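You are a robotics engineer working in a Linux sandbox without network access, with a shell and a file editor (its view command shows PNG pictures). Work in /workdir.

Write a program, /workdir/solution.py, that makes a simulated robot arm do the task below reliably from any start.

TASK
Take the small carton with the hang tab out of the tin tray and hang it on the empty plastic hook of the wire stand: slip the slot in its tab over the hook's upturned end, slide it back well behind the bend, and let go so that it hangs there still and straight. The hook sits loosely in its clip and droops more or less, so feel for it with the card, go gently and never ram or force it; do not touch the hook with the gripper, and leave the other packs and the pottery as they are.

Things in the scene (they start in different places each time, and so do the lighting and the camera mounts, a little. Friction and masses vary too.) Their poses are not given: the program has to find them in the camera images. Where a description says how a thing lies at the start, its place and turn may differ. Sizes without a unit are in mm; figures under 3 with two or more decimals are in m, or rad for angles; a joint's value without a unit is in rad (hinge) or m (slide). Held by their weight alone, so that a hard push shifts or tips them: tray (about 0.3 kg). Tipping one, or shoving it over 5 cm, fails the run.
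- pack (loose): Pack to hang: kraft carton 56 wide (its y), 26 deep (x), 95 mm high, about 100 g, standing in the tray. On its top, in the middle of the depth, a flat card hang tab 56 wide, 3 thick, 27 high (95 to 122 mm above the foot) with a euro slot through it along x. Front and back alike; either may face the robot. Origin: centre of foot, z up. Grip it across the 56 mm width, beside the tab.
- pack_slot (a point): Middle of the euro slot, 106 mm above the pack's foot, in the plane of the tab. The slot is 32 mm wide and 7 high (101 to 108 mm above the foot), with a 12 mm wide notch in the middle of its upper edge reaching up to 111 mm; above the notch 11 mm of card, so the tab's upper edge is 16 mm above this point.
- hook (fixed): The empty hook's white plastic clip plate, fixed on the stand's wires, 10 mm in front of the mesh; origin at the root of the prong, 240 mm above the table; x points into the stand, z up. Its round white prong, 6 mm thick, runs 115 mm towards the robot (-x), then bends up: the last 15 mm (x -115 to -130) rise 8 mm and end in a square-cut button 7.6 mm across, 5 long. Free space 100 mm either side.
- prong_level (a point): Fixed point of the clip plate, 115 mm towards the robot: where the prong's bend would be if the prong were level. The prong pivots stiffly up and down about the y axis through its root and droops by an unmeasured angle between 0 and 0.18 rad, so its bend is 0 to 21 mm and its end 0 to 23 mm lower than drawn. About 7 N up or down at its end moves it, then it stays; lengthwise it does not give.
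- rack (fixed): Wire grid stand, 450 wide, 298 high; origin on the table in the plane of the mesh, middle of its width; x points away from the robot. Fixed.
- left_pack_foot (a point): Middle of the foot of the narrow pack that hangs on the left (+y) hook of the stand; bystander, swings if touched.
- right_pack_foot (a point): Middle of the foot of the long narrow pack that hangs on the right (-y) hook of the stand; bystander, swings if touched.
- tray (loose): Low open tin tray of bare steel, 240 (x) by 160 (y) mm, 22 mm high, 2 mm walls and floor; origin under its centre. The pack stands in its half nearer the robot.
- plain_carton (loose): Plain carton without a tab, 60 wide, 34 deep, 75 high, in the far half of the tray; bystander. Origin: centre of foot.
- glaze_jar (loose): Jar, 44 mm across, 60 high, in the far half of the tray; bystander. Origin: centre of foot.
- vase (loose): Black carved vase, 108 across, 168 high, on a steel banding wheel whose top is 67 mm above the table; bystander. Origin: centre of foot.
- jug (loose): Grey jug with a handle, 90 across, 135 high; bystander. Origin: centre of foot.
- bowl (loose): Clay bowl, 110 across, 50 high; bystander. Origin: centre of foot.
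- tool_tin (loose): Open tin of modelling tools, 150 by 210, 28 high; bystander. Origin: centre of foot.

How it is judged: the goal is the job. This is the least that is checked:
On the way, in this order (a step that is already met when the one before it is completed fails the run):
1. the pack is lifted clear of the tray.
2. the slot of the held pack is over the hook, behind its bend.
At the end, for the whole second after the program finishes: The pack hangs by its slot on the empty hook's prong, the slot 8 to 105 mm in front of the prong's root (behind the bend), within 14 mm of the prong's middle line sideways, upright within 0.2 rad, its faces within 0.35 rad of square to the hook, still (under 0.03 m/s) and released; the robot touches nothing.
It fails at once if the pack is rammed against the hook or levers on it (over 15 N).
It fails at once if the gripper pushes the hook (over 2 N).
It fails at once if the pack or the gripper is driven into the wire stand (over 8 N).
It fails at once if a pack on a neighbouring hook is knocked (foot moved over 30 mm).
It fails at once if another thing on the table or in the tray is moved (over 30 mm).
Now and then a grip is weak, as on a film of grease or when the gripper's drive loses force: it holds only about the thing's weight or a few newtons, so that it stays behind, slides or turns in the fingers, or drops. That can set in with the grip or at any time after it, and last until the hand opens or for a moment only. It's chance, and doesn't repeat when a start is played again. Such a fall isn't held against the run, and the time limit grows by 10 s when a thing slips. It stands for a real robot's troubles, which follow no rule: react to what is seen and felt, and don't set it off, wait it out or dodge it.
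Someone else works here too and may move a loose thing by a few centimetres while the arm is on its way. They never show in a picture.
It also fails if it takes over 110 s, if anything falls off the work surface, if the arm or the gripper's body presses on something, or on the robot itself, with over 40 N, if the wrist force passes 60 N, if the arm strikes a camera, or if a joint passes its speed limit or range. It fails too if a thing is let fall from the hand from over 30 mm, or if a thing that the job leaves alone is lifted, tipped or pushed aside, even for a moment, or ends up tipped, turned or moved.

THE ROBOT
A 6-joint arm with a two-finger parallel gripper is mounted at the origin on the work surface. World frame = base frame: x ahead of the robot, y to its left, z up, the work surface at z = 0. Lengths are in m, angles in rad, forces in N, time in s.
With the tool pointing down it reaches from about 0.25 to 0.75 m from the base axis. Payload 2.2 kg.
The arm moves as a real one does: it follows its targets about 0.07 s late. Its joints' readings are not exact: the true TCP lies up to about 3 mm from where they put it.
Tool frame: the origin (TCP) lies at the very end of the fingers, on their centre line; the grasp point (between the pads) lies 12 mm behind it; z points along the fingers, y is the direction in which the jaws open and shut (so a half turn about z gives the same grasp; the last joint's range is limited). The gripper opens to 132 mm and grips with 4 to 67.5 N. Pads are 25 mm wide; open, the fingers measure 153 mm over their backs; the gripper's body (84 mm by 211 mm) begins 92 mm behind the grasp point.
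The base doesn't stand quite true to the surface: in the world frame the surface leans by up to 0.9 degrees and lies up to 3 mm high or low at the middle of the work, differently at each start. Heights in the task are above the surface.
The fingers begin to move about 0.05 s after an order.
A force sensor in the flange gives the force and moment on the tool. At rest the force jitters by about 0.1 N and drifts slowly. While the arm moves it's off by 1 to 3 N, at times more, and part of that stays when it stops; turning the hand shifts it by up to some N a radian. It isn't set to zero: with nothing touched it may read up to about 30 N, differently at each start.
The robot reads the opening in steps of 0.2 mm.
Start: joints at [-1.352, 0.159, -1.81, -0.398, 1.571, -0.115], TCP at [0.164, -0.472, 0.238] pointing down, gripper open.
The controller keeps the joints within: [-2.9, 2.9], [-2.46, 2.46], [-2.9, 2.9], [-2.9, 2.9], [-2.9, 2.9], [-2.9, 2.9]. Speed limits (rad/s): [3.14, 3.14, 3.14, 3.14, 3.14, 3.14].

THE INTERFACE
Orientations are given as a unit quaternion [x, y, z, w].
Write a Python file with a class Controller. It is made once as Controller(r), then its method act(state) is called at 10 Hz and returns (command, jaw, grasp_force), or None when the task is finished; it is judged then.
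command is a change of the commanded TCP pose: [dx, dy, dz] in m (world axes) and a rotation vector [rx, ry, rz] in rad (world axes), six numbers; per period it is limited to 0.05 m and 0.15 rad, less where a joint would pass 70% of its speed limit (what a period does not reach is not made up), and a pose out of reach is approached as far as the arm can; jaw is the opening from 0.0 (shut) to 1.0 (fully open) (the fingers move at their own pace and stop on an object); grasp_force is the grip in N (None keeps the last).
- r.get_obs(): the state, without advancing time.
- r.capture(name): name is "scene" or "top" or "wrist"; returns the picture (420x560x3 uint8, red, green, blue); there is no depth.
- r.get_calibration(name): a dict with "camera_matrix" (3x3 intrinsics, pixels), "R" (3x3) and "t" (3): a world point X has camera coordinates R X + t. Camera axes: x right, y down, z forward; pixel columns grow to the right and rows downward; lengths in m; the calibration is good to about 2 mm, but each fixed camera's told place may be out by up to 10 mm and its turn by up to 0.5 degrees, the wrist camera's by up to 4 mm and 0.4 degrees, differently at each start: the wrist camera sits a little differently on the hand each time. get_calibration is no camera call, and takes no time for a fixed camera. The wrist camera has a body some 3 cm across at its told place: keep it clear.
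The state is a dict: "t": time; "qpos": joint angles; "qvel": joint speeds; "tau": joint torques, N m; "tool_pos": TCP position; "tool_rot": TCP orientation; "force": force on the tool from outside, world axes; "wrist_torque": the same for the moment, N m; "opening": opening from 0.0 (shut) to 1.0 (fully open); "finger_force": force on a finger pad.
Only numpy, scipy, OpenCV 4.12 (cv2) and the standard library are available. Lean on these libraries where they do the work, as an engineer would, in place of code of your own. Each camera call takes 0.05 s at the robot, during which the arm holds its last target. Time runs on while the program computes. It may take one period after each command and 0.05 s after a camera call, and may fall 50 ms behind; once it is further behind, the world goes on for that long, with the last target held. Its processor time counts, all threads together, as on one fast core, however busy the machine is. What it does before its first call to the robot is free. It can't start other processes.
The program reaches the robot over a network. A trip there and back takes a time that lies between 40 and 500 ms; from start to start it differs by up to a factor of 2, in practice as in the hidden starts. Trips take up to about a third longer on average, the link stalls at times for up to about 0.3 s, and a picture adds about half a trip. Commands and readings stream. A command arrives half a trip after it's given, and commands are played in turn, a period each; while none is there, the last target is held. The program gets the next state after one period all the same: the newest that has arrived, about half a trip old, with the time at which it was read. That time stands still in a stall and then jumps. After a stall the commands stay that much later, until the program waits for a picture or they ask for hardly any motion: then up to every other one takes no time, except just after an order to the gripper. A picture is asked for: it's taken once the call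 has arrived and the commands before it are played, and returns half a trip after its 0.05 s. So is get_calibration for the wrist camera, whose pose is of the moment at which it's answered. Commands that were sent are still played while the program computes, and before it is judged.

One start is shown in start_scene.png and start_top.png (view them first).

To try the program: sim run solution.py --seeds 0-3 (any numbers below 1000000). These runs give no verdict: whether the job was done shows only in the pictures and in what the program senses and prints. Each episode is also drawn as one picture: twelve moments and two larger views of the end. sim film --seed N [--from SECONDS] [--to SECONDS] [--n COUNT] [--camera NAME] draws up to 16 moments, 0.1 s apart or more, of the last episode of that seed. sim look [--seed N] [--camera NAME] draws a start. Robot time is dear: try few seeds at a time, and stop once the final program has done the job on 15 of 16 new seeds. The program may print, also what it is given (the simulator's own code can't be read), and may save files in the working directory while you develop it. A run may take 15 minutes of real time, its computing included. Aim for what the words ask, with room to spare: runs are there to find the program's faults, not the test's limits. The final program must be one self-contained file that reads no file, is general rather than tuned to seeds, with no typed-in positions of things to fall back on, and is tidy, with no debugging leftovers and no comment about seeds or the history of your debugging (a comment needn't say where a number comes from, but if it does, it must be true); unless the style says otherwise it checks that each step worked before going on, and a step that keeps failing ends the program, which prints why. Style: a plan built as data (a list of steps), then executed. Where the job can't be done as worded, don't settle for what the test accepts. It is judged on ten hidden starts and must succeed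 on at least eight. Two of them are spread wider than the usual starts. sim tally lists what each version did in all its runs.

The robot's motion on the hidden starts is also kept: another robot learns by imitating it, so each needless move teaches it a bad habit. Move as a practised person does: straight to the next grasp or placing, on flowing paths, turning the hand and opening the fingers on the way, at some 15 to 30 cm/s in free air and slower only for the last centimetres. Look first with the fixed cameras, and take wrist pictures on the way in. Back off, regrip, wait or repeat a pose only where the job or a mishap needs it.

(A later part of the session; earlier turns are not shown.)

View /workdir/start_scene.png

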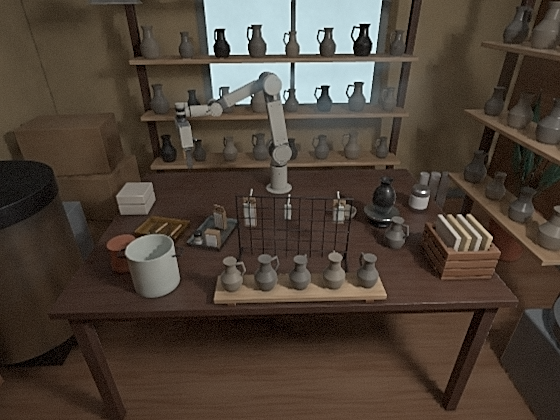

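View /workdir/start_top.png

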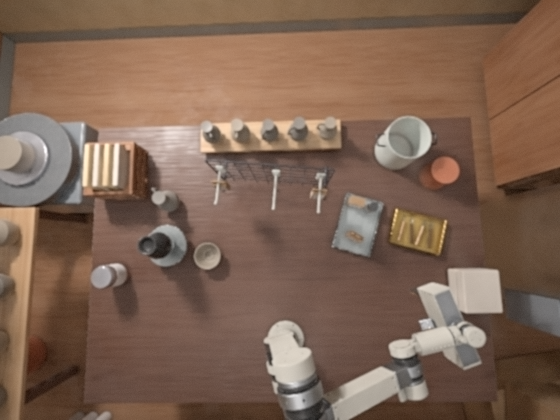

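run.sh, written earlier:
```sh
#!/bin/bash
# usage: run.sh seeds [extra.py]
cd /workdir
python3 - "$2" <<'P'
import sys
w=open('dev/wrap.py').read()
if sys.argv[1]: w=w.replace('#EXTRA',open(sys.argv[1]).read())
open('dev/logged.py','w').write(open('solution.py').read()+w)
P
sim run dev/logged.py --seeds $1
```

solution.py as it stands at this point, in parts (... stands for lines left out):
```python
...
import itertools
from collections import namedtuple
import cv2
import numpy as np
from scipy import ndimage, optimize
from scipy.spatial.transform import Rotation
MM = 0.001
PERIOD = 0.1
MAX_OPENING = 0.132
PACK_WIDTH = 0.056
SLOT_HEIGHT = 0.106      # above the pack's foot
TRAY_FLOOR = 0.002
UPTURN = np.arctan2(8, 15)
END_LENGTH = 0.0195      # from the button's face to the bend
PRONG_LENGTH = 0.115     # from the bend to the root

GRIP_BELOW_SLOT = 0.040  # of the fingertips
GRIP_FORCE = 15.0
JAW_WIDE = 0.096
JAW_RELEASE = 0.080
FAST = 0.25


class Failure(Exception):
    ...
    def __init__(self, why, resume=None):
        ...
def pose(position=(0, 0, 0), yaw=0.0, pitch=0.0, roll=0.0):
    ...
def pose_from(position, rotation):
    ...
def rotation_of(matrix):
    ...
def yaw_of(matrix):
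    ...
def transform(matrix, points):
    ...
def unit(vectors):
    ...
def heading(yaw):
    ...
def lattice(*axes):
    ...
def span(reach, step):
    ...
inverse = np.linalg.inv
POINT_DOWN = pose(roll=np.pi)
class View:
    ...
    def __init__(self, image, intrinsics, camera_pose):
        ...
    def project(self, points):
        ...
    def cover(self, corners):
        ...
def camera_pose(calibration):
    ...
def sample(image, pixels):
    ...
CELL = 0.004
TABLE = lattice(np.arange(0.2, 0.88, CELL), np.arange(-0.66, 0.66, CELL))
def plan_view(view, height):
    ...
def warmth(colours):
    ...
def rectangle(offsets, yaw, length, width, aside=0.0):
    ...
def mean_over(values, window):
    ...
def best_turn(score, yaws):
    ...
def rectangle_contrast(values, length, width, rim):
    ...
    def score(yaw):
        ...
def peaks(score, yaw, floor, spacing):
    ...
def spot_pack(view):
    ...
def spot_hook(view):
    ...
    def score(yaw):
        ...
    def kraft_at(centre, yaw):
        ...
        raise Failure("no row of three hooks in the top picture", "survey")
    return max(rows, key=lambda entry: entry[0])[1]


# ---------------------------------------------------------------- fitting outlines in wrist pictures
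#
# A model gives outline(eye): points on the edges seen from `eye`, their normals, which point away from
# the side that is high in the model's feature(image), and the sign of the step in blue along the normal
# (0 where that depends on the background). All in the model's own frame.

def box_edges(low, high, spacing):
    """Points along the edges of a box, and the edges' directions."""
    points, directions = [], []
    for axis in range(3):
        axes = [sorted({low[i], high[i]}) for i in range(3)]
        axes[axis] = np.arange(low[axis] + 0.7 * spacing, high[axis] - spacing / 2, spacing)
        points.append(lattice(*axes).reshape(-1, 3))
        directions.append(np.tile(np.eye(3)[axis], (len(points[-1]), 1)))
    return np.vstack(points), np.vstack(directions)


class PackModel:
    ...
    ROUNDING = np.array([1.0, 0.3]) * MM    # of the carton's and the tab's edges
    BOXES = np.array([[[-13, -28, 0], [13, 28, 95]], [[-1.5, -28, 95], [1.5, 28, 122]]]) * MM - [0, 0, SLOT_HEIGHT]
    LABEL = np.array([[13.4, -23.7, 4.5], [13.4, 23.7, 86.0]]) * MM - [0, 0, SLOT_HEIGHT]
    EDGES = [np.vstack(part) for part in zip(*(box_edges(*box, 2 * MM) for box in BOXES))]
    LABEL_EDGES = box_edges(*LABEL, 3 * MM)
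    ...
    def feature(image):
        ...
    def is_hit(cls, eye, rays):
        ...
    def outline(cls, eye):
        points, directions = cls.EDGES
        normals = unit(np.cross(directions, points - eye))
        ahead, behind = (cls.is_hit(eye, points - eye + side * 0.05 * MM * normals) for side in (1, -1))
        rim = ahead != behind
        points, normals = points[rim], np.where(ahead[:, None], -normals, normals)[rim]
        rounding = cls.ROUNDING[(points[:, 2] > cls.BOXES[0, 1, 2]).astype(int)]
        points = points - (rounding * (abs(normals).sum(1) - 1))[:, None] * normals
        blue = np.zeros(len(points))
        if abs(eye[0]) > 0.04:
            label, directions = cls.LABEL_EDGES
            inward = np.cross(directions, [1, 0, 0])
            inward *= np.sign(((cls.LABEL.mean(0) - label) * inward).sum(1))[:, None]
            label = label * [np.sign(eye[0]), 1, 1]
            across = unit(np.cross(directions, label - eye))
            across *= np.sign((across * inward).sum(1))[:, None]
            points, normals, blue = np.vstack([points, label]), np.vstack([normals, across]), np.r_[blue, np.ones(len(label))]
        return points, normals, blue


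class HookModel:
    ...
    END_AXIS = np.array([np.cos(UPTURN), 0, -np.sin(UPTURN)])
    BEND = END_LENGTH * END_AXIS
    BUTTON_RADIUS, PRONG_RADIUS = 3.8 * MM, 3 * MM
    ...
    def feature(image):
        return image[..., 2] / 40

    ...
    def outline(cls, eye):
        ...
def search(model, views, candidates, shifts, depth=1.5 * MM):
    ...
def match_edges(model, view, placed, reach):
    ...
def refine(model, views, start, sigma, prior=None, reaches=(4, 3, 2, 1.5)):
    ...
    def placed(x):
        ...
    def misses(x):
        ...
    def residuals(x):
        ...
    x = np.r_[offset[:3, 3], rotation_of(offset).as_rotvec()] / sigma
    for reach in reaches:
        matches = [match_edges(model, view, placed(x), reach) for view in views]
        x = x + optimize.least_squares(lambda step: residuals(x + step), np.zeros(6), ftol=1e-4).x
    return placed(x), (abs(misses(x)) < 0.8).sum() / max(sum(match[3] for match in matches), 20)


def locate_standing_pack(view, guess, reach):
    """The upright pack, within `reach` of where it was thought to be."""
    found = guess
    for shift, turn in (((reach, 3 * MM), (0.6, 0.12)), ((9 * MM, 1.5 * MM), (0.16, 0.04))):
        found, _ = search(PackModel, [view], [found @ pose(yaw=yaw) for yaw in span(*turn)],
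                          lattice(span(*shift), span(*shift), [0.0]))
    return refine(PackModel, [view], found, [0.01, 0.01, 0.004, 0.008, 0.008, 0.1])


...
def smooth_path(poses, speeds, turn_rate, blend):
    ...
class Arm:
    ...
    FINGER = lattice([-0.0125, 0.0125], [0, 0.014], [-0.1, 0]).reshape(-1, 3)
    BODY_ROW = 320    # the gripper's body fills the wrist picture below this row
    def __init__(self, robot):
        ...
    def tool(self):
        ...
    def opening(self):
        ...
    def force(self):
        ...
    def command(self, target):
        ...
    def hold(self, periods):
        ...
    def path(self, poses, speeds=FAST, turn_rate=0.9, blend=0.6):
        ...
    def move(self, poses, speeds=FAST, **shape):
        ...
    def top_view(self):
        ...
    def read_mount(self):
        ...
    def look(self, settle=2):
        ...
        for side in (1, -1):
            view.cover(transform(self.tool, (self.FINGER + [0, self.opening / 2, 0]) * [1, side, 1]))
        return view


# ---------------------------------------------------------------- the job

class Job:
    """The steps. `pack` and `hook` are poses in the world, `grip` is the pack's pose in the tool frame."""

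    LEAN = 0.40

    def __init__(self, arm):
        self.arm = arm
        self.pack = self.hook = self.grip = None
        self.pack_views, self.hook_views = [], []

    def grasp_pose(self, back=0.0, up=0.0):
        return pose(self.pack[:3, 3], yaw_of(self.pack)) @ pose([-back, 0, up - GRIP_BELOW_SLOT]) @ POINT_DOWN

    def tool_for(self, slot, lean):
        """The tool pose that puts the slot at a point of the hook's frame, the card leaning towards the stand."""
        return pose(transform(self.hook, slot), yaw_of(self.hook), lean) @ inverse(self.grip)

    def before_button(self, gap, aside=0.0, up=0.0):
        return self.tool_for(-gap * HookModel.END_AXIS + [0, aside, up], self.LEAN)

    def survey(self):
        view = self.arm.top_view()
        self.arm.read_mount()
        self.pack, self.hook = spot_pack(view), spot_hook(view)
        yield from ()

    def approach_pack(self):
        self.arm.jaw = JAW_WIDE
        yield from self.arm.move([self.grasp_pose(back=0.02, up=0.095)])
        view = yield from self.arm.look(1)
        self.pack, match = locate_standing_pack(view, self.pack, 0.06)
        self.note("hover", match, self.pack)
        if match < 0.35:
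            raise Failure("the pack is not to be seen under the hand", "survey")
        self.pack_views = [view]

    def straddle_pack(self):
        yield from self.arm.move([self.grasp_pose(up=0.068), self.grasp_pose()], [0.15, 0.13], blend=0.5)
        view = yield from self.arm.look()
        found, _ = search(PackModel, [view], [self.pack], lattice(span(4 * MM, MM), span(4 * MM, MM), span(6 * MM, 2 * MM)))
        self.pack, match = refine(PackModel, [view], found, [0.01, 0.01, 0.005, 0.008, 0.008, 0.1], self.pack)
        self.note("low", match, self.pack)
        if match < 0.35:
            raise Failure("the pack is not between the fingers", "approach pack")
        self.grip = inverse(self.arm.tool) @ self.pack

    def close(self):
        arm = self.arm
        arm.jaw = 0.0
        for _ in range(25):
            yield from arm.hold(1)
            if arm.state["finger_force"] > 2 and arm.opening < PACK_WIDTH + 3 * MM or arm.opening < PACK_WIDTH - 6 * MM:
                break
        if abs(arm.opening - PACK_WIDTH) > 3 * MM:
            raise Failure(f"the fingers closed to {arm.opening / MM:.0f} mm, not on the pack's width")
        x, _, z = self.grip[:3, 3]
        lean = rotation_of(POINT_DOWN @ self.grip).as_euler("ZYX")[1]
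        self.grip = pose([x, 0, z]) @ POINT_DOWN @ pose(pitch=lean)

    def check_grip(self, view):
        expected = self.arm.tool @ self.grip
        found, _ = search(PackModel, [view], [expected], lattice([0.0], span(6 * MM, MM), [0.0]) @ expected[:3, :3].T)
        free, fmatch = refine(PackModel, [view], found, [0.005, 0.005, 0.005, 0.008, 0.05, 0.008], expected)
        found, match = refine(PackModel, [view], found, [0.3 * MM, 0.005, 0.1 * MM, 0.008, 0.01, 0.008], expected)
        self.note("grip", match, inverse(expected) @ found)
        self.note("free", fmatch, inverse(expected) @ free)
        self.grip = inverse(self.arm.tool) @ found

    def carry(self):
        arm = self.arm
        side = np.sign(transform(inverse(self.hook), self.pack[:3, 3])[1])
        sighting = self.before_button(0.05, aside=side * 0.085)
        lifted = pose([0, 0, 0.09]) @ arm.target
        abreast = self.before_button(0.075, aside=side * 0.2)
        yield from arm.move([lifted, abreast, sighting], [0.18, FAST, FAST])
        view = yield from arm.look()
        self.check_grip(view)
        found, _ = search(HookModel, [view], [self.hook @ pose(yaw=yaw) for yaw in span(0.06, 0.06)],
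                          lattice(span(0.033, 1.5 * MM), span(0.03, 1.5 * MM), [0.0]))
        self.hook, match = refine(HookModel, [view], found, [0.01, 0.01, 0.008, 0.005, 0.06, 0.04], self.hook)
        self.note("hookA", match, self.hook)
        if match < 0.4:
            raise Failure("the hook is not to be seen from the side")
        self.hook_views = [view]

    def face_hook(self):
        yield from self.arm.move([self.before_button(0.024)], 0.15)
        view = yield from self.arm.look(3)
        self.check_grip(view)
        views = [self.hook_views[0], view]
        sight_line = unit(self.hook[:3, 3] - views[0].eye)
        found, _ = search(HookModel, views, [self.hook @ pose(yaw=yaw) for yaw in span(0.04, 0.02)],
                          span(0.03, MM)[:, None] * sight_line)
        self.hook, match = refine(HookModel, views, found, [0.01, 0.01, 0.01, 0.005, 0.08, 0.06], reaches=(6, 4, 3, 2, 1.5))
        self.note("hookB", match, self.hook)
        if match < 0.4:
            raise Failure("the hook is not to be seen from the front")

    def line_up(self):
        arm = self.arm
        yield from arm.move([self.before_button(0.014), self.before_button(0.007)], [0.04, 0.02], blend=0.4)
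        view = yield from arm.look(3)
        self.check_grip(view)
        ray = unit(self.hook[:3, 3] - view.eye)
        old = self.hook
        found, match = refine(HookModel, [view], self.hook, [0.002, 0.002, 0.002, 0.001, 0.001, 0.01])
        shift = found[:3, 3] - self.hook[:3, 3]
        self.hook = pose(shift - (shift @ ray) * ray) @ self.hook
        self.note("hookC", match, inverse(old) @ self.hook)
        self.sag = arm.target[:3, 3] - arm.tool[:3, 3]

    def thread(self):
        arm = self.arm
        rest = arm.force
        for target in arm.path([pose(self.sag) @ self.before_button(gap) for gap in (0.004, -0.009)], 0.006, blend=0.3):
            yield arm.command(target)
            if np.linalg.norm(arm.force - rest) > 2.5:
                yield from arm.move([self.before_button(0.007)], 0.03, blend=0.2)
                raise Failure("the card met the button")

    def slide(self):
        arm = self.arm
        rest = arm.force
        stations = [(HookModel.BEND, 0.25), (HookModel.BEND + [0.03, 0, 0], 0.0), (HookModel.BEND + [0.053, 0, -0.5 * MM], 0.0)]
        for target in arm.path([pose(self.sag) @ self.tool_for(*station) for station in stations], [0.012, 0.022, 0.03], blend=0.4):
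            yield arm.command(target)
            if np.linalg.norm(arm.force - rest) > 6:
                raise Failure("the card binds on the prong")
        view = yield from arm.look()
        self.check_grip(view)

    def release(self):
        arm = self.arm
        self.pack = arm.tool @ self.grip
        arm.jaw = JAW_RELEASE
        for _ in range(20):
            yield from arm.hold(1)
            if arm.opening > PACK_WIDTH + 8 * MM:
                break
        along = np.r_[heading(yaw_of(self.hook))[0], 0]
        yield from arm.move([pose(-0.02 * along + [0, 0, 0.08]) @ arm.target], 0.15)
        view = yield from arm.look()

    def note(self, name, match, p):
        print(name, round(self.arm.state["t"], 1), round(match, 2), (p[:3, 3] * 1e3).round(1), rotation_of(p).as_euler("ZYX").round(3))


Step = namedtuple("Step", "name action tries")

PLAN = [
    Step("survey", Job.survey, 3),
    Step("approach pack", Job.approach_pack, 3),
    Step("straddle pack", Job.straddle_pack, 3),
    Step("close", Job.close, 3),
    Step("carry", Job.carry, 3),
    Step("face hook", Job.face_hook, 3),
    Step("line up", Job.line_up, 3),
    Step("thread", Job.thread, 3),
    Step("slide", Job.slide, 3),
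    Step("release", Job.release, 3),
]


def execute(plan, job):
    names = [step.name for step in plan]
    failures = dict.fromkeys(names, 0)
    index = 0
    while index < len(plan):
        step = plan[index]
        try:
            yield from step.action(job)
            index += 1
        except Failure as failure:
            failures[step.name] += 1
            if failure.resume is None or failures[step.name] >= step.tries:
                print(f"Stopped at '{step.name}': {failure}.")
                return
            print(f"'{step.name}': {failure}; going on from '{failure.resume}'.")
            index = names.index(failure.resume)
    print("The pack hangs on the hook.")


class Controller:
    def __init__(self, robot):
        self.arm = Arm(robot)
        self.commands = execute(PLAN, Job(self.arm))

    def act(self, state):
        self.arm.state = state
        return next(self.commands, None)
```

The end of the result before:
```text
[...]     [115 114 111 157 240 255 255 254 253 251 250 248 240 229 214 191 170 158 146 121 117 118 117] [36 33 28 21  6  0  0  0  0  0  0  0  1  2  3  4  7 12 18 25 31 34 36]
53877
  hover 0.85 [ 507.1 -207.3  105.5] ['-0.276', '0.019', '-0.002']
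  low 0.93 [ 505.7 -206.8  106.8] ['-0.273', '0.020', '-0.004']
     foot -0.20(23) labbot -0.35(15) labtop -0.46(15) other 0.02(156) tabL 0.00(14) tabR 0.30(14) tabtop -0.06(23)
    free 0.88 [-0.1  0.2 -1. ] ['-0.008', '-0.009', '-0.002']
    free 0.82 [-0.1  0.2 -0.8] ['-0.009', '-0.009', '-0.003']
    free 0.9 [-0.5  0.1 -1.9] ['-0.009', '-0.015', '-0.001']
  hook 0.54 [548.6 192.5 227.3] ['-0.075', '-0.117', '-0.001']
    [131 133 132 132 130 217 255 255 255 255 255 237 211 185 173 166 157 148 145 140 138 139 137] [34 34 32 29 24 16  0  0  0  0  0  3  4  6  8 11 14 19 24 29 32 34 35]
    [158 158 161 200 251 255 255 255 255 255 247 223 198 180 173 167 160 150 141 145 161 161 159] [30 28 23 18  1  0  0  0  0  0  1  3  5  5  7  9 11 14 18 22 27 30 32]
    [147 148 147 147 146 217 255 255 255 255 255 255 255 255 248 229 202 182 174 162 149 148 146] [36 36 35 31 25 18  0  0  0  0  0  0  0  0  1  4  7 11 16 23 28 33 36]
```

```bash
cd /workdir; cat > dev/off3.py <<'E'
exec(open('dev/rp.py').read())
import solution as S
OPT={}
def match_edges(model, view, placed, reach):
    points, normals, blue = model.outline(transform(inverse(placed), view.eye))
    pixels = view.project(transform(placed, points))
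    normals = unit(view.project(transform(placed, points + 0.1 * MM * normals)) - pixels)
    step, margin = 0.25, 12
    offsets = span(reach + margin * step, step)
    lines = pixels[:, None] + offsets[:, None] * normals[:, None]
    visible = sample(view.clear, lines).min(1) > 0.99
    pr=sample(view.image, lines)
    w=np.minimum(pr[...,2],OPT['cap'])-OPT['k']*(pr[...,0]-pr[...,1])
    if OPT['log']: w=150*np.log(np.minimum(pr[...,2],OPT['cap'])+10)-OPT['k']*(pr[...,0]-pr[...,1])
    strength=-(ndimage.gaussian_filter1d(w,2.5,axis=1,order=1)-OPT['b']*ndimage.gaussian_filter1d(w,6,axis=1,order=1))/step
    peak = strength[:, margin:-margin].argmax(1) + margin
    before, top, after = (strength[np.arange(len(peak)), peak + k] for k in (-1, 0, 1))
    offset = offsets[peak] + step * 0.5 * (before - after) / np.minimum(before - 2 * top + after, -1e-6)
    good = visible & (top > 3) & (top >= before) & (top >= after)
    W=np.sqrt(np.clip(top/OPT['w'],0,1))
    return points[good], (pixels + offset[:, None] * normals)[good], normals[good], visible.sum(), W[good]
def refine(model, views, start, sigma, reaches=(4, 3, 2, 1.5)):
    prior=start;sigma = np.asarray(sigma, float)
    def placed(x): return prior @ pose_from(x[:3] * sigma[:3], Rotation.from_rotvec(x[3:] * sigma[3:]))
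    def misses(x):
        at = placed(x)
        return np.concatenate([((view.project(transform(at, m[0])) - m[1]) * m[2]).sum(1) for view, m in zip(views, matches)])
    def residuals(x):
        miss = misses(x) / (0.3 * reach)
        return np.r_[0.4 * reach * W*np.sign(miss) * np.sqrt(np.log1p(miss ** 2)), x]
    x=np.zeros(6)
    for reach in reaches:
        matches = [match_edges(model, view, placed(x), reach) for view in views];W=np.concatenate([m[4] for m in matches])
        x = x + optimize.least_squares(lambda step: residuals(x + step), np.zeros(6), ftol=1e-4).x
    return placed(x), (abs(misses(x)) < 0.8).sum() / max(sum(match[3] for match in matches), 20)
sets=[]
for k,H in(('32161',pose([.561,.1315,.2475],-.08,-.02)),('46186',pose([.5553,.1173,.244],-.033,-.04)),('42704',pose([.5613,.0402,.2315],.057,-.13)),('53877',pose([.5486,.1925,.2273],-.075,-.12))):
    sets.append((k,views(load(k))[2:5],H))
mk=lambda im,c:View(im,c['camera_matrix'],camera_pose(c))
for f,i in zip(sorted(glob.glob('data/p2_*')),(1,2,0)):
    sets.append((f[-7:],[mk(p['im'],p['cal']) for p in pickle.load(open(f,'rb'))[1][4:7]],sets[i][2]))
rng=np.random.default_rng(0)
for o in [dict(k=0,b=0,w=1,log=0,cap=255),dict(k=0,b=1,w=25,log=0,cap=255),dict(k=3,b=0,w=40,log=0,cap=255),dict(k=3,b=0,w=40,log=1,cap=190),dict(k=2,b=.7,w=25,log=1,cap=255),dict(k=5,b=0,w=40,log=1,cap=255)]:
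    OPT.update(o);print(o)
    for k,V,H in sets:
        out=[]
        for pr in([0,1],[0,2]):
            R=[refine(HookModel,[V[i] for i in pr],H@pose(d*np.array([.5,-.5,1])*1e-3,0,d*.02),[0.01, 0.01, 0.01, 0.005, 0.08, 0.06]) for d in(-1,1)]
            out+=['z%.2f y%.2f d%.3f m%.2f'%(r[2,3]*1e3,r[1,3]*1e3,-rotation_of(r).as_euler('ZYX')[1],m) for r,m in R]
        print('  ',k,' | '.join(out))
E
python3 dev/off3.py
```

```text
{'k': 0, 'b': 0, 'w': 1, 'log': 0, 'cap': 255}
   32161 z247.24 y131.48 d0.041 m0.72 | z247.72 y131.52 d-0.009 m0.93 | z247.65 y131.29 d0.032 m0.71 | z248.05 y131.37 d-0.011 m0.97
   46186 z244.26 y117.28 d0.040 m0.84 | z244.27 y117.28 d0.040 m0.84 | z244.29 y117.22 d0.039 m0.86 | z244.29 y117.21 d0.039 m0.86
   42704 z231.54 y40.23 d0.131 m0.79 | z231.54 y40.23 d0.131 m0.79 | z231.49 y40.21 d0.131 m0.79 | z231.50 y40.21 d0.131 m0.79
   53877 z227.20 y192.74 d0.119 m0.60 | z226.90 y192.95 d0.142 m0.73 | z227.66 y192.46 d0.110 m0.54 | z227.31 y192.66 d0.141 m0.74
   452.pkl z244.06 y117.29 d0.042 m0.88 | z244.06 y117.28 d0.042 m0.88 | z243.89 y117.49 d0.042 m0.79 | z243.89 y117.50 d0.041 m0.79
   504.pkl z231.51 y40.26 d0.176 m0.82 | z231.52 y40.26 d0.175 m0.82 | z231.20 y40.43 d0.156 m0.85 | z231.21 y40.43 d0.155 m0.85
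   508.pkl z247.21 y131.45 d0.046 m0.73 | z247.80 y131.50 d-0.012 m0.88 | z247.26 y131.15 d0.013 m0.53 | z247.61 y131.44 d-0.016 m0.76
{'k': 0, 'b': 1, 'w': 25, 'log': 0, 'cap': 255}
   32161 z247.79 y131.55 d-0.009 m0.88 | z247.79 y131.55 d-0.009 m0.88 | z247.99 y131.43 d-0.010 m0.93 | z247.99 y131.43 d-0.010 m0.92
   46186 z244.18 y117.33 d0.040 m0.81 | z244.18 y117.32 d0.039 m0.81 | z244.30 y117.21 d0.038 m0.83 | z244.30 y117.20 d0.038 m0.83
   42704 z231.47 y40.21 d0.131 m0.78 | z231.48 y40.21 d0.131 m0.78 | z231.50 y40.17 d0.130 m0.75 | z231.51 y40.17 d0.130 m0.75
   53877 z226.82 y192.97 d0.142 m0.73 | z226.84 y192.97 d0.142 m0.73 | z227.37 y192.65 d0.139 m0.73 | z227.38 y192.64 d0.139 m0.73
   452.pkl z244.12 y117.28 d0.038 m0.85 | z244.13 y117.28 d0.038 m0.85 | z243.86 y117.51 d0.043 m0.76 | z243.86 y117.52 d0.043 m0.76
   504.pkl z231.96 y40.26 d0.127 m0.84 | z231.98 y40.26 d0.126 m0.84 | z231.52 y40.68 d0.128 m0.85 | z231.53 y40.68 d0.127 m0.85
   508.pkl z247.80 y131.51 d-0.012 m0.88 | z247.81 y131.51 d-0.012 m0.88 | z247.34 y131.67 d-0.007 m0.73 | z247.35 y131.66 d-0.007 m0.75
{'k': 3, 'b': 0, 'w': 40, 'log': 0, 'cap': 255}
   32161 z247.71 y131.55 d-0.008 m0.94 | z247.71 y131.55 d-0.008 m0.94 | z248.02 y131.40 d-0.011 m0.98 | z248.03 y131.40 d-0.011 m0.98
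   46186 z244.21 y117.25 d0.040 m0.88 | z244.21 y117.25 d0.040 m0.88 | z244.23 y117.20 d0.040 m0.91 | z244.24 y117.20 d0.040 m0.91
   42704 z231.42 y40.23 d0.132 m0.85 | z231.43 y40.22 d0.132 m0.85 | z231.44 y40.19 d0.131 m0.82 | z231.44 y40.19 d0.131 m0.82
   53877 z226.82 y192.92 d0.143 m0.78 | z226.82 y192.92 d0.143 m0.78 | z227.14 y192.66 d0.142 m0.83 | z227.17 y192.66 d0.142 m0.82
   452.pkl z244.04 y117.31 d0.041 m0.90 | z244.05 y117.30 d0.040 m0.90 | z243.86 y117.48 d0.042 m0.80 | z243.87 y117.48 d0.042 m0.80
   504.pkl z231.92 y40.23 d0.131 m0.90 | z231.94 y40.23 d0.129 m0.90 | z231.45 y40.62 d0.130 m0.88 | z231.45 y40.62 d0.130 m0.88
   508.pkl z247.79 y131.52 d-0.012 m0.88 | z247.79 y131.52 d-0.012 m0.88 | z247.55 y131.49 d-0.012 m0.81 | z247.55 y131.49 d-0.013 m0.81
{'k': 3, 'b': 0, 'w': 40, 'log': 1, 'cap': 190}
   32161 z247.80 y131.57 d-0.008 m0.92 | z247.81 y131.57 d-0.008 m0.92 | z248.06 y131.47 d-0.009 m0.97 | z248.07 y131.47 d-0.010 m0.97
   46186 z244.32 y117.33 d0.041 m0.90 | z244.33 y117.33 d0.041 m0.91 | z244.29 y117.30 d0.042 m0.89 | z244.30 y117.30 d0.041 m0.89
   42704 z231.65 y40.27 d0.131 m0.85 | z231.66 y40.27 d0.131 m0.85 | z231.49 y40.35 d0.133 m0.82 | z231.49 y40.35 d0.133 m0.81
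   53877 z226.83 y193.06 d0.144 m0.82 | z226.85 y193.05 d0.143 m0.81 | z227.24 y192.74 d0.143 m0.83 | z227.25 y192.74 d0.142 m0.82
   452.pkl z244.17 y117.31 d0.041 m0.89 | z244.18 y117.31 d0.040 m0.89 | z243.98 y117.50 d0.040 m0.77 | z243.99 y117.51 d0.040 m0.77
   504.pkl z231.38 y40.33 d0.187 m0.87 | z231.42 y40.33 d0.185 m0.86 | z231.28 y40.43 d0.151 m0.85 | z231.28 y40.43 d0.150 m0.84
   508.pkl z247.91 y131.57 d-0.014 m0.91 | z247.91 y131.58 d-0.014 m0.91 | z247.59 y131.66 d-0.015 m0.83 | z247.59 y131.66 d-0.015 m0.83
{'k': 2, 'b': 0.7, 'w': 25, 'log': 1, 'cap': 255}
   32161 z247.78 y131.52 d-0.007 m0.86 | z247.79 y131.52 d-0.008 m0.87 | z248.07 y131.44 d-0.009 m0.95 | z248.07 y131.44 d-0.009 m0.95
   46186 z244.26 y117.29 d0.039 m0.88 | z244.27 y117.28 d0.039 m0.87 | z244.28 y117.24 d0.039 m0.86 | z244.28 y117.23 d0.039 m0.87
   42704 z231.56 y40.22 d0.130 m0.84 | z231.57 y40.22 d0.130 m0.84 | z231.40 y40.29 d0.131 m0.82 | z231.41 y40.29 d0.131 m0.82
   53877 z226.83 y192.93 d0.143 m0.80 | z226.85 y192.93 d0.142 m0.80 | z227.15 y192.70 d0.142 m0.82 | z227.16 y192.70 d0.142 m0.83
   452.pkl z244.20 y117.29 d0.037 m0.86 | z244.21 y117.28 d0.037 m0.86 | z243.97 y117.50 d0.038 m0.77 | z243.98 y117.50 d0.038 m0.77
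   504.pkl z231.48 y40.24 d0.177 m0.90 | z231.53 y40.23 d0.174 m0.90 | z231.56 y40.64 d0.126 m0.82 | z231.57 y40.65 d0.126 m0.81
   508.pkl z247.90 y131.54 d-0.013 m0.87 | z247.91 y131.54 d-0.013 m0.87 | z247.54 y131.68 d-0.014 m0.81 | z247.54 y131.67 d-0.014 m0.80
{'k': 5, 'b': 0, 'w': 40, 'log': 1, 'cap': 255}
   32161 z247.78 y131.52 d-0.008 m0.90 | z247.79 y131.52 d-0.008 m0.90 | z248.06 y131.44 d-0.010 m0.96 | z248.07 y131.44 d-0.010 m0.97
   46186 z244.25 y117.25 d0.040 m0.92 | z244.25 y117.25 d0.040 m0.92 | z244.25 y117.22 d0.041 m0.92 | z244.26 y117.22 d0.040 m0.92
   42704 z231.50 y40.23 d0.131 m0.86 | z231.51 y40.23 d0.131 m0.86 | z231.35 y40.30 d0.132 m0.83 | z231.36 y40.30 d0.132 m0.83
   53877 z226.80 y192.93 d0.144 m0.82 | z226.81 y192.93 d0.143 m0.82 | z227.12 y192.70 d0.143 m0.84 | z227.13 y192.70 d0.143 m0.84
   452.pkl z244.14 y117.33 d0.038 m0.89 | z244.15 y117.33 d0.038 m0.89 | z243.95 y117.50 d0.039 m0.78 | z243.96 y117.50 d0.039 m0.78
   504.pkl z231.54 y40.22 d0.179 m0.90 | z231.57 y40.22 d0.176 m0.90 | z231.25 y40.42 d0.152 m0.85 | z231.26 y40.43 d0.151 m0.85
   508.pkl z247.88 y131.53 d-0.013 m0.88 | z247.89 y131.53 d-0.013 m0.88 | z247.53 y131.64 d-0.013 m0.83 | z247.54 y131.64 d-0.014 m0.83
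```

```bash
cd /workdir; python3 - <<'E'
s=open('solution.py').read()
a=s.index("def match_edges");b=s.index("def locate_standing_pack")
s=s[:a]+'''Edges = namedtuple("Edges", "points pixels normals weights sought")


def match_edges(model, view, placed, reach):
    """For each outline point, the strongest edge within `reach` pixels along its normal."""
    points, normals, white = model.outline(transform(inverse(placed), view.eye))
    pixels = view.project(transform(placed, points))
    normals = unit(view.project(transform(placed, points + 0.1 * MM * normals)) - pixels)
    step, margin = 0.25, 6
    offsets = span(reach + margin * step, step)
    lines = pixels[:, None] + offsets[:, None] * normals[:, None]
    visible = sample(view.clear, lines).min(1) > 0.99
    slope = ndimage.gaussian_filter1d(sample(view.image, lines), 2.5, axis=1, order=1) / step
    strength = np.where(white[:, None] == 0, np.linalg.norm(slope, axis=-1), white[:, None] * whiteness(slope))
    peak = strength[:, margin:-margin].argmax(1) + margin
    before, top, after = (strength[np.arange(len(peak)), peak + k] for k in (-1, 0, 1))
    offset = offsets[peak] + step * 0.5 * (before - after) / np.minimum(before - 2 * top + after, -1e-6)
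    good = visible & (top > 5) & (top >= before) & (top >= after)
    pixels = pixels + offset[:, None] * normals
    return Edges(points[good], pixels[good], normals[good], np.sqrt(np.minimum(top[good] / 40, 1)), visible.sum())


def refine(model, views, start, sigma, prior=None, reaches=(4, 3, 2, 1.5)):
    """Fit the outline to the pictures' edges; returns the pose and the share of the outline that matches.

    `sigma` is the uncertainty of the prior pose in its own frame: three shifts, then three turns.
    """
    prior = start if prior is None else prior
    sigma = np.asarray(sigma, float)

    def placed(x):
        return prior @ pose_from(x[:3] * sigma[:3], Rotation.from_rotvec(x[3:] * sigma[3:]))

    def misses(x):
        at = placed(x)
        return [((view.project(transform(at, edges.points)) - edges.pixels) * edges.normals).sum(1)
                for view, edges in zip(views, matches)]

    def residuals(step):
        miss = np.concatenate(misses(x + step)) / (0.3 * reach)
        return np.r_[0.4 * reach * weights * np.sign(miss) * np.sqrt(np.log1p(miss ** 2)), x + step]

    offset = inverse(prior) @ start
    x = np.r_[offset[:3, 3], rotation_of(offset).as_rotvec()] / sigma
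    for reach in reaches:
        matches = [match_edges(model, view, placed(x), reach) for view in views]
        weights = np.concatenate([edges.weights for edges in matches])
        x = x + optimize.least_squares(residuals, np.zeros(6), ftol=1e-4).x
    return placed(x), min((abs(miss) < 0.8).sum() / max(edges.sought, 40) for miss, edges in zip(misses(x), matches))


'''+s[b:]
s=s.replace("and the sign of the step in blue along","and the sign of the step in whiteness along")
s=s.replace("blue = np.zeros","white = np.zeros").replace("points, normals, blue = np.vstack([points, label]), np.vstack([normals, across]), np.r_[blue, np.ones(len(label))]\n        return points, normals, blue","points, normals = np.vstack([points, label]), np.vstack([normals, across])\n            white = np.r_[white, np.ones(len(label))]\n        return points, normals, white")
s=s.replace("return image[..., 2] / 40","return whiteness(image) / 80")
s=s.replace('''def box_edges(''','''def whiteness(colours):
    """High for white plastic and paper, even on their shaded side; low for wood and kraft."""
    return colours[..., 2] - 3 * (colours[..., 0] - colours[..., 1])


def box_edges(''')
s=s.replace("GRIP_FORCE = 15.0","GRIP_FORCE = 10.0")
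a=s.index("class Job:");b=s.index("def execute")
s=s[:a]+'''class Job:
    """The steps. `pack` and `hook` are poses in the world, `grip` is the pack's pose in the tool frame."""

    LEAN = 0.34              # of the card towards the stand, about square to the upturned end
    SIGHTING_GAP = 0.058     # between card and button while the hook is measured
    STEREO_BASE = 0.085
    HANG_POINT = HookModel.BEND + [0.053, 0, 0]

    def __init__(self, arm):
        self.arm = arm
        self.pack = self.hook = self.grip = self.home = None
        self.side_view = None
        self.threading_turn = None
        self.height_known = False

    # ---- poses

    def grasp_pose(self, back=0.0, up=0.0):
        return pose(self.pack[:3, 3], yaw_of(self.pack)) @ pose([-back, 0, up - GRIP_BELOW_SLOT]) @ POINT_DOWN

    def slot_at(self, point, turn):
        """The tool pose, turned as given, that puts the slot at a point of the hook's frame."""
        return pose(transform(self.hook, point)) @ turn @ pose(-self.grip[:3, 3])

    def upright_turn(self, yaw, lean=0.0):
        """The turn of the tool that gives the held pack this heading and lean."""
        return pose(yaw=yaw, pitch=lean) @ pose_from([0, 0, 0], rotation_of(self.grip).inv())

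    def before_button(self, gap, aside=0.0):
        return self.slot_at(-gap * HookModel.END_AXIS + [0, aside, 0], self.threading_turn)

    def slot(self, tool):
        return transform(tool, self.grip[:3, 3])

    # ---- picking up

    def survey(self):
        view = self.arm.top_view()
        self.arm.read_mount()
        self.pack, self.hook = spot_pack(view), spot_hook(view)
        yield from ()

    def approach_pack(self):
        self.arm.jaw = JAW_WIDE
        yield from self.arm.move([self.grasp_pose(back=0.02, up=0.095)])
        view = yield from self.arm.look(1)
        self.pack, match = locate_standing_pack(view, self.pack, 0.06)
        self.note("hover", match, self.pack)
        if match < 0.5:
            raise Failure("the pack is not to be seen under the hand", "survey")

    def straddle_pack(self):
        yield from self.arm.move([self.grasp_pose(up=0.068), self.grasp_pose()], [0.15, 0.13], blend=0.5)
        view = yield from self.arm.look()
        found, _ = search(PackModel, [view], [self.pack], lattice(span(4 * MM, MM), span(4 * MM, MM), span(6 * MM, 2 * MM)))
        self.pack, match = refine(PackModel, [view], found, [0.01, 0.01, 0.01, 0.008, 0.008, 0.1], self.pack)
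        self.note("low", match, self.pack)
        if match < 0.5:
            raise Failure("the pack is not between the fingers", "approach pack")
        self.grip = inverse(self.arm.tool) @ self.pack

    def close(self):
        arm = self.arm
        arm.jaw = 0.0
        for _ in range(25):
            yield from arm.hold(1)
            if arm.state["finger_force"] > 2 and arm.opening < PACK_WIDTH + 3 * MM or arm.opening < PACK_WIDTH - 6 * MM:
                break
        if abs(arm.opening - PACK_WIDTH) > 3 * MM:
            raise Failure(f"the fingers closed to {arm.opening / MM:.0f} mm, not on the pack's width")
        x, _, z = self.grip[:3, 3]
        lean = rotation_of(POINT_DOWN @ self.grip).as_euler("ZYX")[1]
        self.grip = pose([x, 0, z]) @ POINT_DOWN @ pose(pitch=lean)

    def check_grip(self, view):
        expected = self.arm.tool @ self.grip
        found, _ = search(PackModel, [view], [expected], span(5 * MM, MM)[:, None] * expected[:3, 1])
        found, match = refine(PackModel, [view], found, [1 * MM, 0.005, 0.02 * MM, 0.003, 0.01, 0.008], expected)
        self.note("grip", match, inverse(expected) @ found)
        self.grip = inverse(self.arm.tool) @ found

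    # ---- measuring the hook

    def carry(self):
        arm = self.arm
        self.threading_turn = self.upright_turn(yaw_of(self.hook), self.LEAN)
        side = np.sign(transform(inverse(self.hook), self.pack[:3, 3])[1])
        lifted = pose([0, 0, 0.09]) @ arm.target
        abreast = self.before_button(self.SIGHTING_GAP + 0.015, side * 0.2)
        yield from arm.move([lifted, abreast, self.before_button(self.SIGHTING_GAP, side * self.STEREO_BASE)], [0.18, FAST, FAST])
        self.side_view = yield from arm.look()
        self.check_grip(self.side_view)

    def face_hook(self):
        yield from self.arm.move([self.before_button(self.SIGHTING_GAP)], 0.18)
        view = yield from self.arm.look(3)
        self.check_grip(view)
        views = [self.side_view, view]
        found, _ = search(HookModel, [view], [self.hook @ pose(yaw=yaw) for yaw in span(0.08, 0.04)],
                          lattice(span(0.036, 1.5 * MM), span(0.036, 1.5 * MM), [0.0]))
        found, _ = search(HookModel, views, [found @ pose(pitch=pitch) for pitch in span(0.12, 0.03)],
                          span(0.03, MM)[:, None] * unit(found[:3, 3] - view.eye))
        self.hook, match = refine(HookModel, views, found, [0.01, 0.01, 0.01, 0.005, 0.08, 0.06])
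        self.note("hook", match, self.hook)
        if match < 0.5:
            raise Failure("the hook is not to be seen")
        self.sag = self.slot(self.arm.target) - self.slot(self.arm.tool)

    # ---- hanging

    def ease(self, path, blocked):
        """Follow a slow path closely, giving way to sideways force; False as soon as blocked(push, heading) holds."""
        arm = self.arm
        line = np.array([self.slot(target) for target in path])
        ahead = np.gradient(line, axis=0)
        slow = np.linalg.norm(ahead, axis=1) < 3 * MM
        ahead = unit(ahead + 1e-9)
        rest, give = arm.force, np.zeros(3)
        for count, target in enumerate(path):
            yield arm.command(pose(self.sag + give) @ target)
            slot = self.slot(arm.tool)
            at = np.linalg.norm(line[:count + 1] + give - slot, axis=1).argmin()
            push = arm.force - rest
            if not slow[at:].all():
                rest = rest + 0.5 * push
                continue
            if blocked(push, ahead[at]):
                return False
            across = np.eye(3) - np.outer(ahead[at], ahead[at])
            sideways = across @ push
            size = np.linalg.norm(sideways)
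            if size > 1.5:
                give = np.clip(give + 0.05 * MM * sideways * (1 - 1.5 / size), -3 * MM, 3 * MM)
            elif at > 0:
                self.sag = self.sag + 0.1 * np.clip(across @ (line[at] + give - slot), -MM, MM)
        self.hook = pose(give) @ self.hook
        return True

    def thread(self):
        arm = self.arm
        gap = -transform(inverse(self.hook), self.slot(arm.target)) @ HookModel.END_AXIS
        legs = [leg for leg in ((0.026, 0.1), (0.012, 0.05), (0.007, 0.025), (0.004, 0.012), (-0.003, 0.005), (-0.008, 0.012)) if leg[0] < gap]
        start = pose(-self.sag) @ arm.target
        path = smooth_path([start] + [self.before_button(gap) for gap, _ in legs], np.array([speed for _, speed in legs]), 0.9, 0.3)
        passed = yield from self.ease(path, lambda push, ahead: -push @ ahead > 2.8 or np.linalg.norm(push) > 6)
        if not passed:
            yield from arm.move([pose(self.sag) @ self.before_button(0.006)], 0.06, blend=0.2)
            raise Failure("the card met the button", "feel for the button")

    def feel_for_button(self):
        """Raise the carton's shoulder until it touches the button from below, which gives the button's height."""
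        arm = self.arm
        yield from arm.move([pose(self.sag) @ self.before_button(0.0055)], 0.05, blend=0.4)
        view = yield from arm.look(3)
        self.check_grip(view)
        card = arm.tool @ self.grip
        up, rest = card[:3, 2], arm.force
        start = pose(self.sag) @ self.before_button(0.0055)
        touches = []

        def feel():
            push = (rest - arm.force) @ up
            if push > 1.2:
                touches.append(self.slot(arm.tool) - push / 7000 * up)

        for target in arm.path([pose(3 * MM * up) @ start, pose(14 * MM * up) @ start], [0.008, 0.003], blend=0.2):
            yield arm.command(target)
            feel()
            if touches:
                break
        for target in arm.path([pose(-4 * MM * np.r_[card[:3, 0]]) @ start], 0.03, blend=0.3):
            yield arm.command(target)
            feel()
        if not touches:
            raise Failure("the carton did not reach the button")
        slope = -self.hook[:3, :3] @ HookModel.END_AXIS @ up
        height = min(touch @ up for touch in touches) - 11 * MM + HookModel.BUTTON_RADIUS + 5 * MM * max(slope, 0)
        sight = unit(self.hook[:3, 3] - view.eye)
        error = height - self.hook[:3, 3] @ up
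        print("FELT", round(error * 1e3, 2), [round(t @ up * 1e3, 2) for t in touches])
        self.hook = pose(sight * error / (sight @ up)) @ self.hook

    def slide(self):
        arm = self.arm
        yaw = yaw_of(self.hook)
        stations = [self.slot_at(HookModel.BEND, self.upright_turn(yaw, 0.75 * self.LEAN)), self.slot_at(self.HANG_POINT, self.upright_turn(yaw))]
        path = smooth_path([pose(-self.sag) @ arm.target] + stations, np.array([0.014, 0.027]), 0.9, 0.4)
        passed = yield from self.ease(path, lambda push, ahead: np.linalg.norm(push) > 8)
        if not passed:
            raise Failure("the card binds on the prong")
        view = yield from arm.look()
        self.check_grip(view)

    def release(self):
        arm = self.arm
        self.pack = arm.tool @ self.grip
        arm.jaw = JAW_RELEASE
        for _ in range(20):
            yield from arm.hold(1)
            if arm.opening > PACK_WIDTH + 8 * MM:
                break
        along = np.r_[heading(yaw_of(self.hook))[0], 0]
        yield from arm.move([pose(-0.02 * along + [0, 0, 0.08]) @ arm.target], 0.15)
        view = yield from arm.look()

    def note(self, name, match, p):
        print(name, round(self.arm.state["t"], 1), round(match, 2), (p[:3, 3] * 1e3).round(1), rotation_of(p).as_euler("ZYX").round(3))


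Step = namedtuple("Step", "name action tries")

PLAN = [
    Step("survey", Job.survey, 3),
    Step("approach pack", Job.approach_pack, 3),
    Step("straddle pack", Job.straddle_pack, 3),
    Step("close", Job.close, 3),
    Step("carry", Job.carry, 3),
    Step("face hook", Job.face_hook, 3),
    Step("feel for the button", Job.feel_for_button, 3),
    Step("thread", Job.thread, 3),
    Step("slide", Job.slide, 3),
    Step("release", Job.release, 3),
]


'''+s[b:]
open('solution.py','w').write(s)
E
mkdir -p data/old; mv data/r_* data/old; dev/run.sh 1-6
```

```text
seed 1: ran (28.52 s, 0.72 s of it while the program computed)
  peaks (forces smoothed over 0.04 s; joint_speed as a share of its limit): {'wrist_N': 6.21, 'joint_speed': 0.22}
  printed:
    hover 4.1 0.95 [ 517.9 -365.8  105.9] [0.337 0.017 0.003]
    low 6.3 0.87 [ 518.  -365.3  109.6] [0.338 0.021 0.005]
    grip 10.3 0.7 [ 0.9  2.7 -0. ] [ 0.004 -0.003 -0.001]
    grip 12.2 0.76 [ 0.   0.1 -0. ] [ 0.002  0.    -0.001]
    hook 12.2 0.89 [560.8 131.7 247.7] [-0.088  0.011  0.003]
    grip 14.6 0.69 [-0.  0. -0.] [ 0.001  0.001 -0.001]
    FELT 1.65 [np.float64(425.47), np.float64(425.49), np.float64(425.43), np.float64(425.35), np.float64(425.31), np.float64(425.31)]
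    grip 24.9 0.7 [ 0.1 -0.1 -0. ] [ 0.003  0.002 -0.   ]
    The pack hangs on the hook.
    log 32161
seed 2: ran (26.84 s, 0.71 s of it while the program computed)
  peaks (forces smoothed over 0.04 s; joint_speed as a share of its limit): {'wrist_N': 6.21, 'joint_speed': 0.35}
  printed:
    hover 4.0 0.91 [ 441.7 -196.1  101.7] [-0.625  0.007  0.005]
    low 6.2 0.94 [ 440.7 -195.5  103. ] [-0.622  0.012  0.007]
    grip 9.8 0.7 [-0.6 -1.1  0. ] [ 0.001 -0.013  0.   ]
    grip 11.8 0.68 [-0.2  0.1  0. ] [-0.001 -0.011  0.001]
    hook 11.8 0.76 [555.5 117.3 244.2] [-0.034 -0.042 -0.001]
    grip 14.1 0.71 [ 0.1 -0.2 -0. ] [ 0.001  0.01  -0.   ]
    FELT -1.81 [np.float64(411.32), np.float64(411.24), np.float64(411.13), np.float64(411.18), np.float64(411.17), np.float64(411.16)]
    grip 23.0 0.9 [ 0.6  0.  -0. ] [ 0.    0.01 -0.  ]
    The pack hangs on the hook.
    log 46186
seed 3: ran (26.83 s, 0.7 s of it while the program computed)
  peaks (forces smoothed over 0.04 s; joint_speed as a share of its limit): {'wrist_N': 5.19, 'joint_speed': 0.35}
  printed:
    hover 3.8 0.87 [ 504.1 -305.7  103.1] [ 0.038 -0.009  0.007]
    low 5.9 0.82 [ 503.  -305.4  103.5] [ 0.03  -0.007  0.007]
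    grip 9.4 0.84 [ 0.3 -0.4 -0. ] [ 0.001 -0.002  0.001]
    grip 11.3 0.85 [-0. -0. -0.] [0.001 0.    0.001]
    hook 11.3 0.65 [561.1  40.3 231.7] [ 0.057 -0.13  -0.001]
    grip 13.8 0.82 [ 0. -0. -0.] [ 0.001 -0.     0.001]
    FELT -1.76 [np.float64(409.49), np.float64(409.4), np.float64(409.44), np.float64(409.41), np.float64(409.37), np.float64(409.38)]
    grip 23.0 0.9 [-0.1  0.  -0. ] [-0.001  0.004 -0.001]
    The pack hangs on the hook.
    log 42704
seed 4: ran (28.08 s, 0.7 s of it while the program computed)
  peaks (forces smoothed over 0.04 s; joint_speed as a share of its limit): {'wrist_N': 5.7, 'joint_speed': 0.25}
  printed:
    hover 4.3 0.85 [ 506.9 -207.3  105.2] [-0.278  0.016 -0.002]
    low 6.6 0.93 [ 505.8 -206.8  107. ] [-0.273  0.02  -0.003]
    grip 10.4 0.84 [ 0.4 -0.5 -0. ] [-0.004 -0.003 -0.002]
    grip 12.3 0.82 [0.  0.2 0. ] [ 0.001  0.001 -0.002]
    hook 12.3 0.62 [548.1 193.3 226.5] [-0.095 -0.144  0.001]
    grip 14.7 0.75 [ 0.1 -0.1 -0. ] [ 0.002 -0.003  0.   ]
    FELT -1.25 [np.float64(397.07), np.float64(397.02), np.float64(396.97), np.float64(396.98), np.float64(396.91), np.float64(396.9)]
    grip 24.2 0.81 [-0.1  0.1 -0. ] [-0.002  0.001 -0.001]
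    The pack hangs on the hook.
    log 53877
seed 5: ran (27.55 s, 0.66 s of it while the program computed)
  peaks (forces smoothed over 0.04 s; joint_speed as a share of its limit): {'wrist_N': 8.57, 'joint_speed': 0.31}
  printed:
    hover 4.0 0.79 [ 454.3 -193.3  100.9] [-0.562  0.006  0.009]
    low 6.2 0.9 [ 453.4 -192.8  101.7] [-0.576  0.016  0.008]
    grip 9.8 0.78 [ 0.8 -0.9 -0. ] [-0.003 -0.015  0.003]
    grip 11.7 0.62 [-0.  -0.4 -0. ] [-0.001  0.001  0.002]
    hook 11.7 1.0 [539.3 180.5 225.5] [ 0.047 -0.167 -0.002]
    grip 14.3 0.65 [ 0.   0.2 -0. ] [-0.001 -0.001  0.002]
    FELT -1.95 [np.float64(392.11), np.float64(392.05), np.float64(391.94), np.float64(391.81), np.float64(392.0), np.float64(392.02)]
    grip 23.8 0.73 [-0.  -0.3 -0. ] [-0.002  0.     0.002]
    The pack hangs on the hook.
    log 53792
seed 6: ran (12.77 s, 0.68 s of it while the program computed)
  peaks (forces smoothed over 0.04 s; joint_speed as a share of its limit): {'wrist_N': 2.43, 'joint_speed': 0.22}
  printed:
    hover 3.5 0.97 [ 462.8 -372.4  109.2] [-0.204  0.018  0.001]
    low 5.7 0.98 [ 462.3 -372.1  111.8] [-0.203  0.022  0.001]
    grip 9.4 0.77 [ 0.3 -1.7 -0. ] [-0.    -0.004  0.002]
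    grip 11.2 0.78 [-0.  -0.1 -0. ] [-0.002 -0.001  0.002]
    hook 11.2 0.27 [509.4  27.8 240.3] [ 0.105 -0.2   -0.   ]
    Stopped at 'face hook': the hook is not to be seen.
    log 46807
seed 1 drawn, picture: /workdir/pics/film_22_1.png
seed 2 drawn, picture: /workdir/pics/film_22_2.png
seed 3 drawn, picture: /workdir/pics/film_22_3.png
seed 4 drawn, picture: /workdir/pics/film_22_4.png
seed 5 drawn, picture: /workdir/pics/film_22_5.png
seed 6 drawn, picture: /workdir/pics/film_22_6.png
6 run
```

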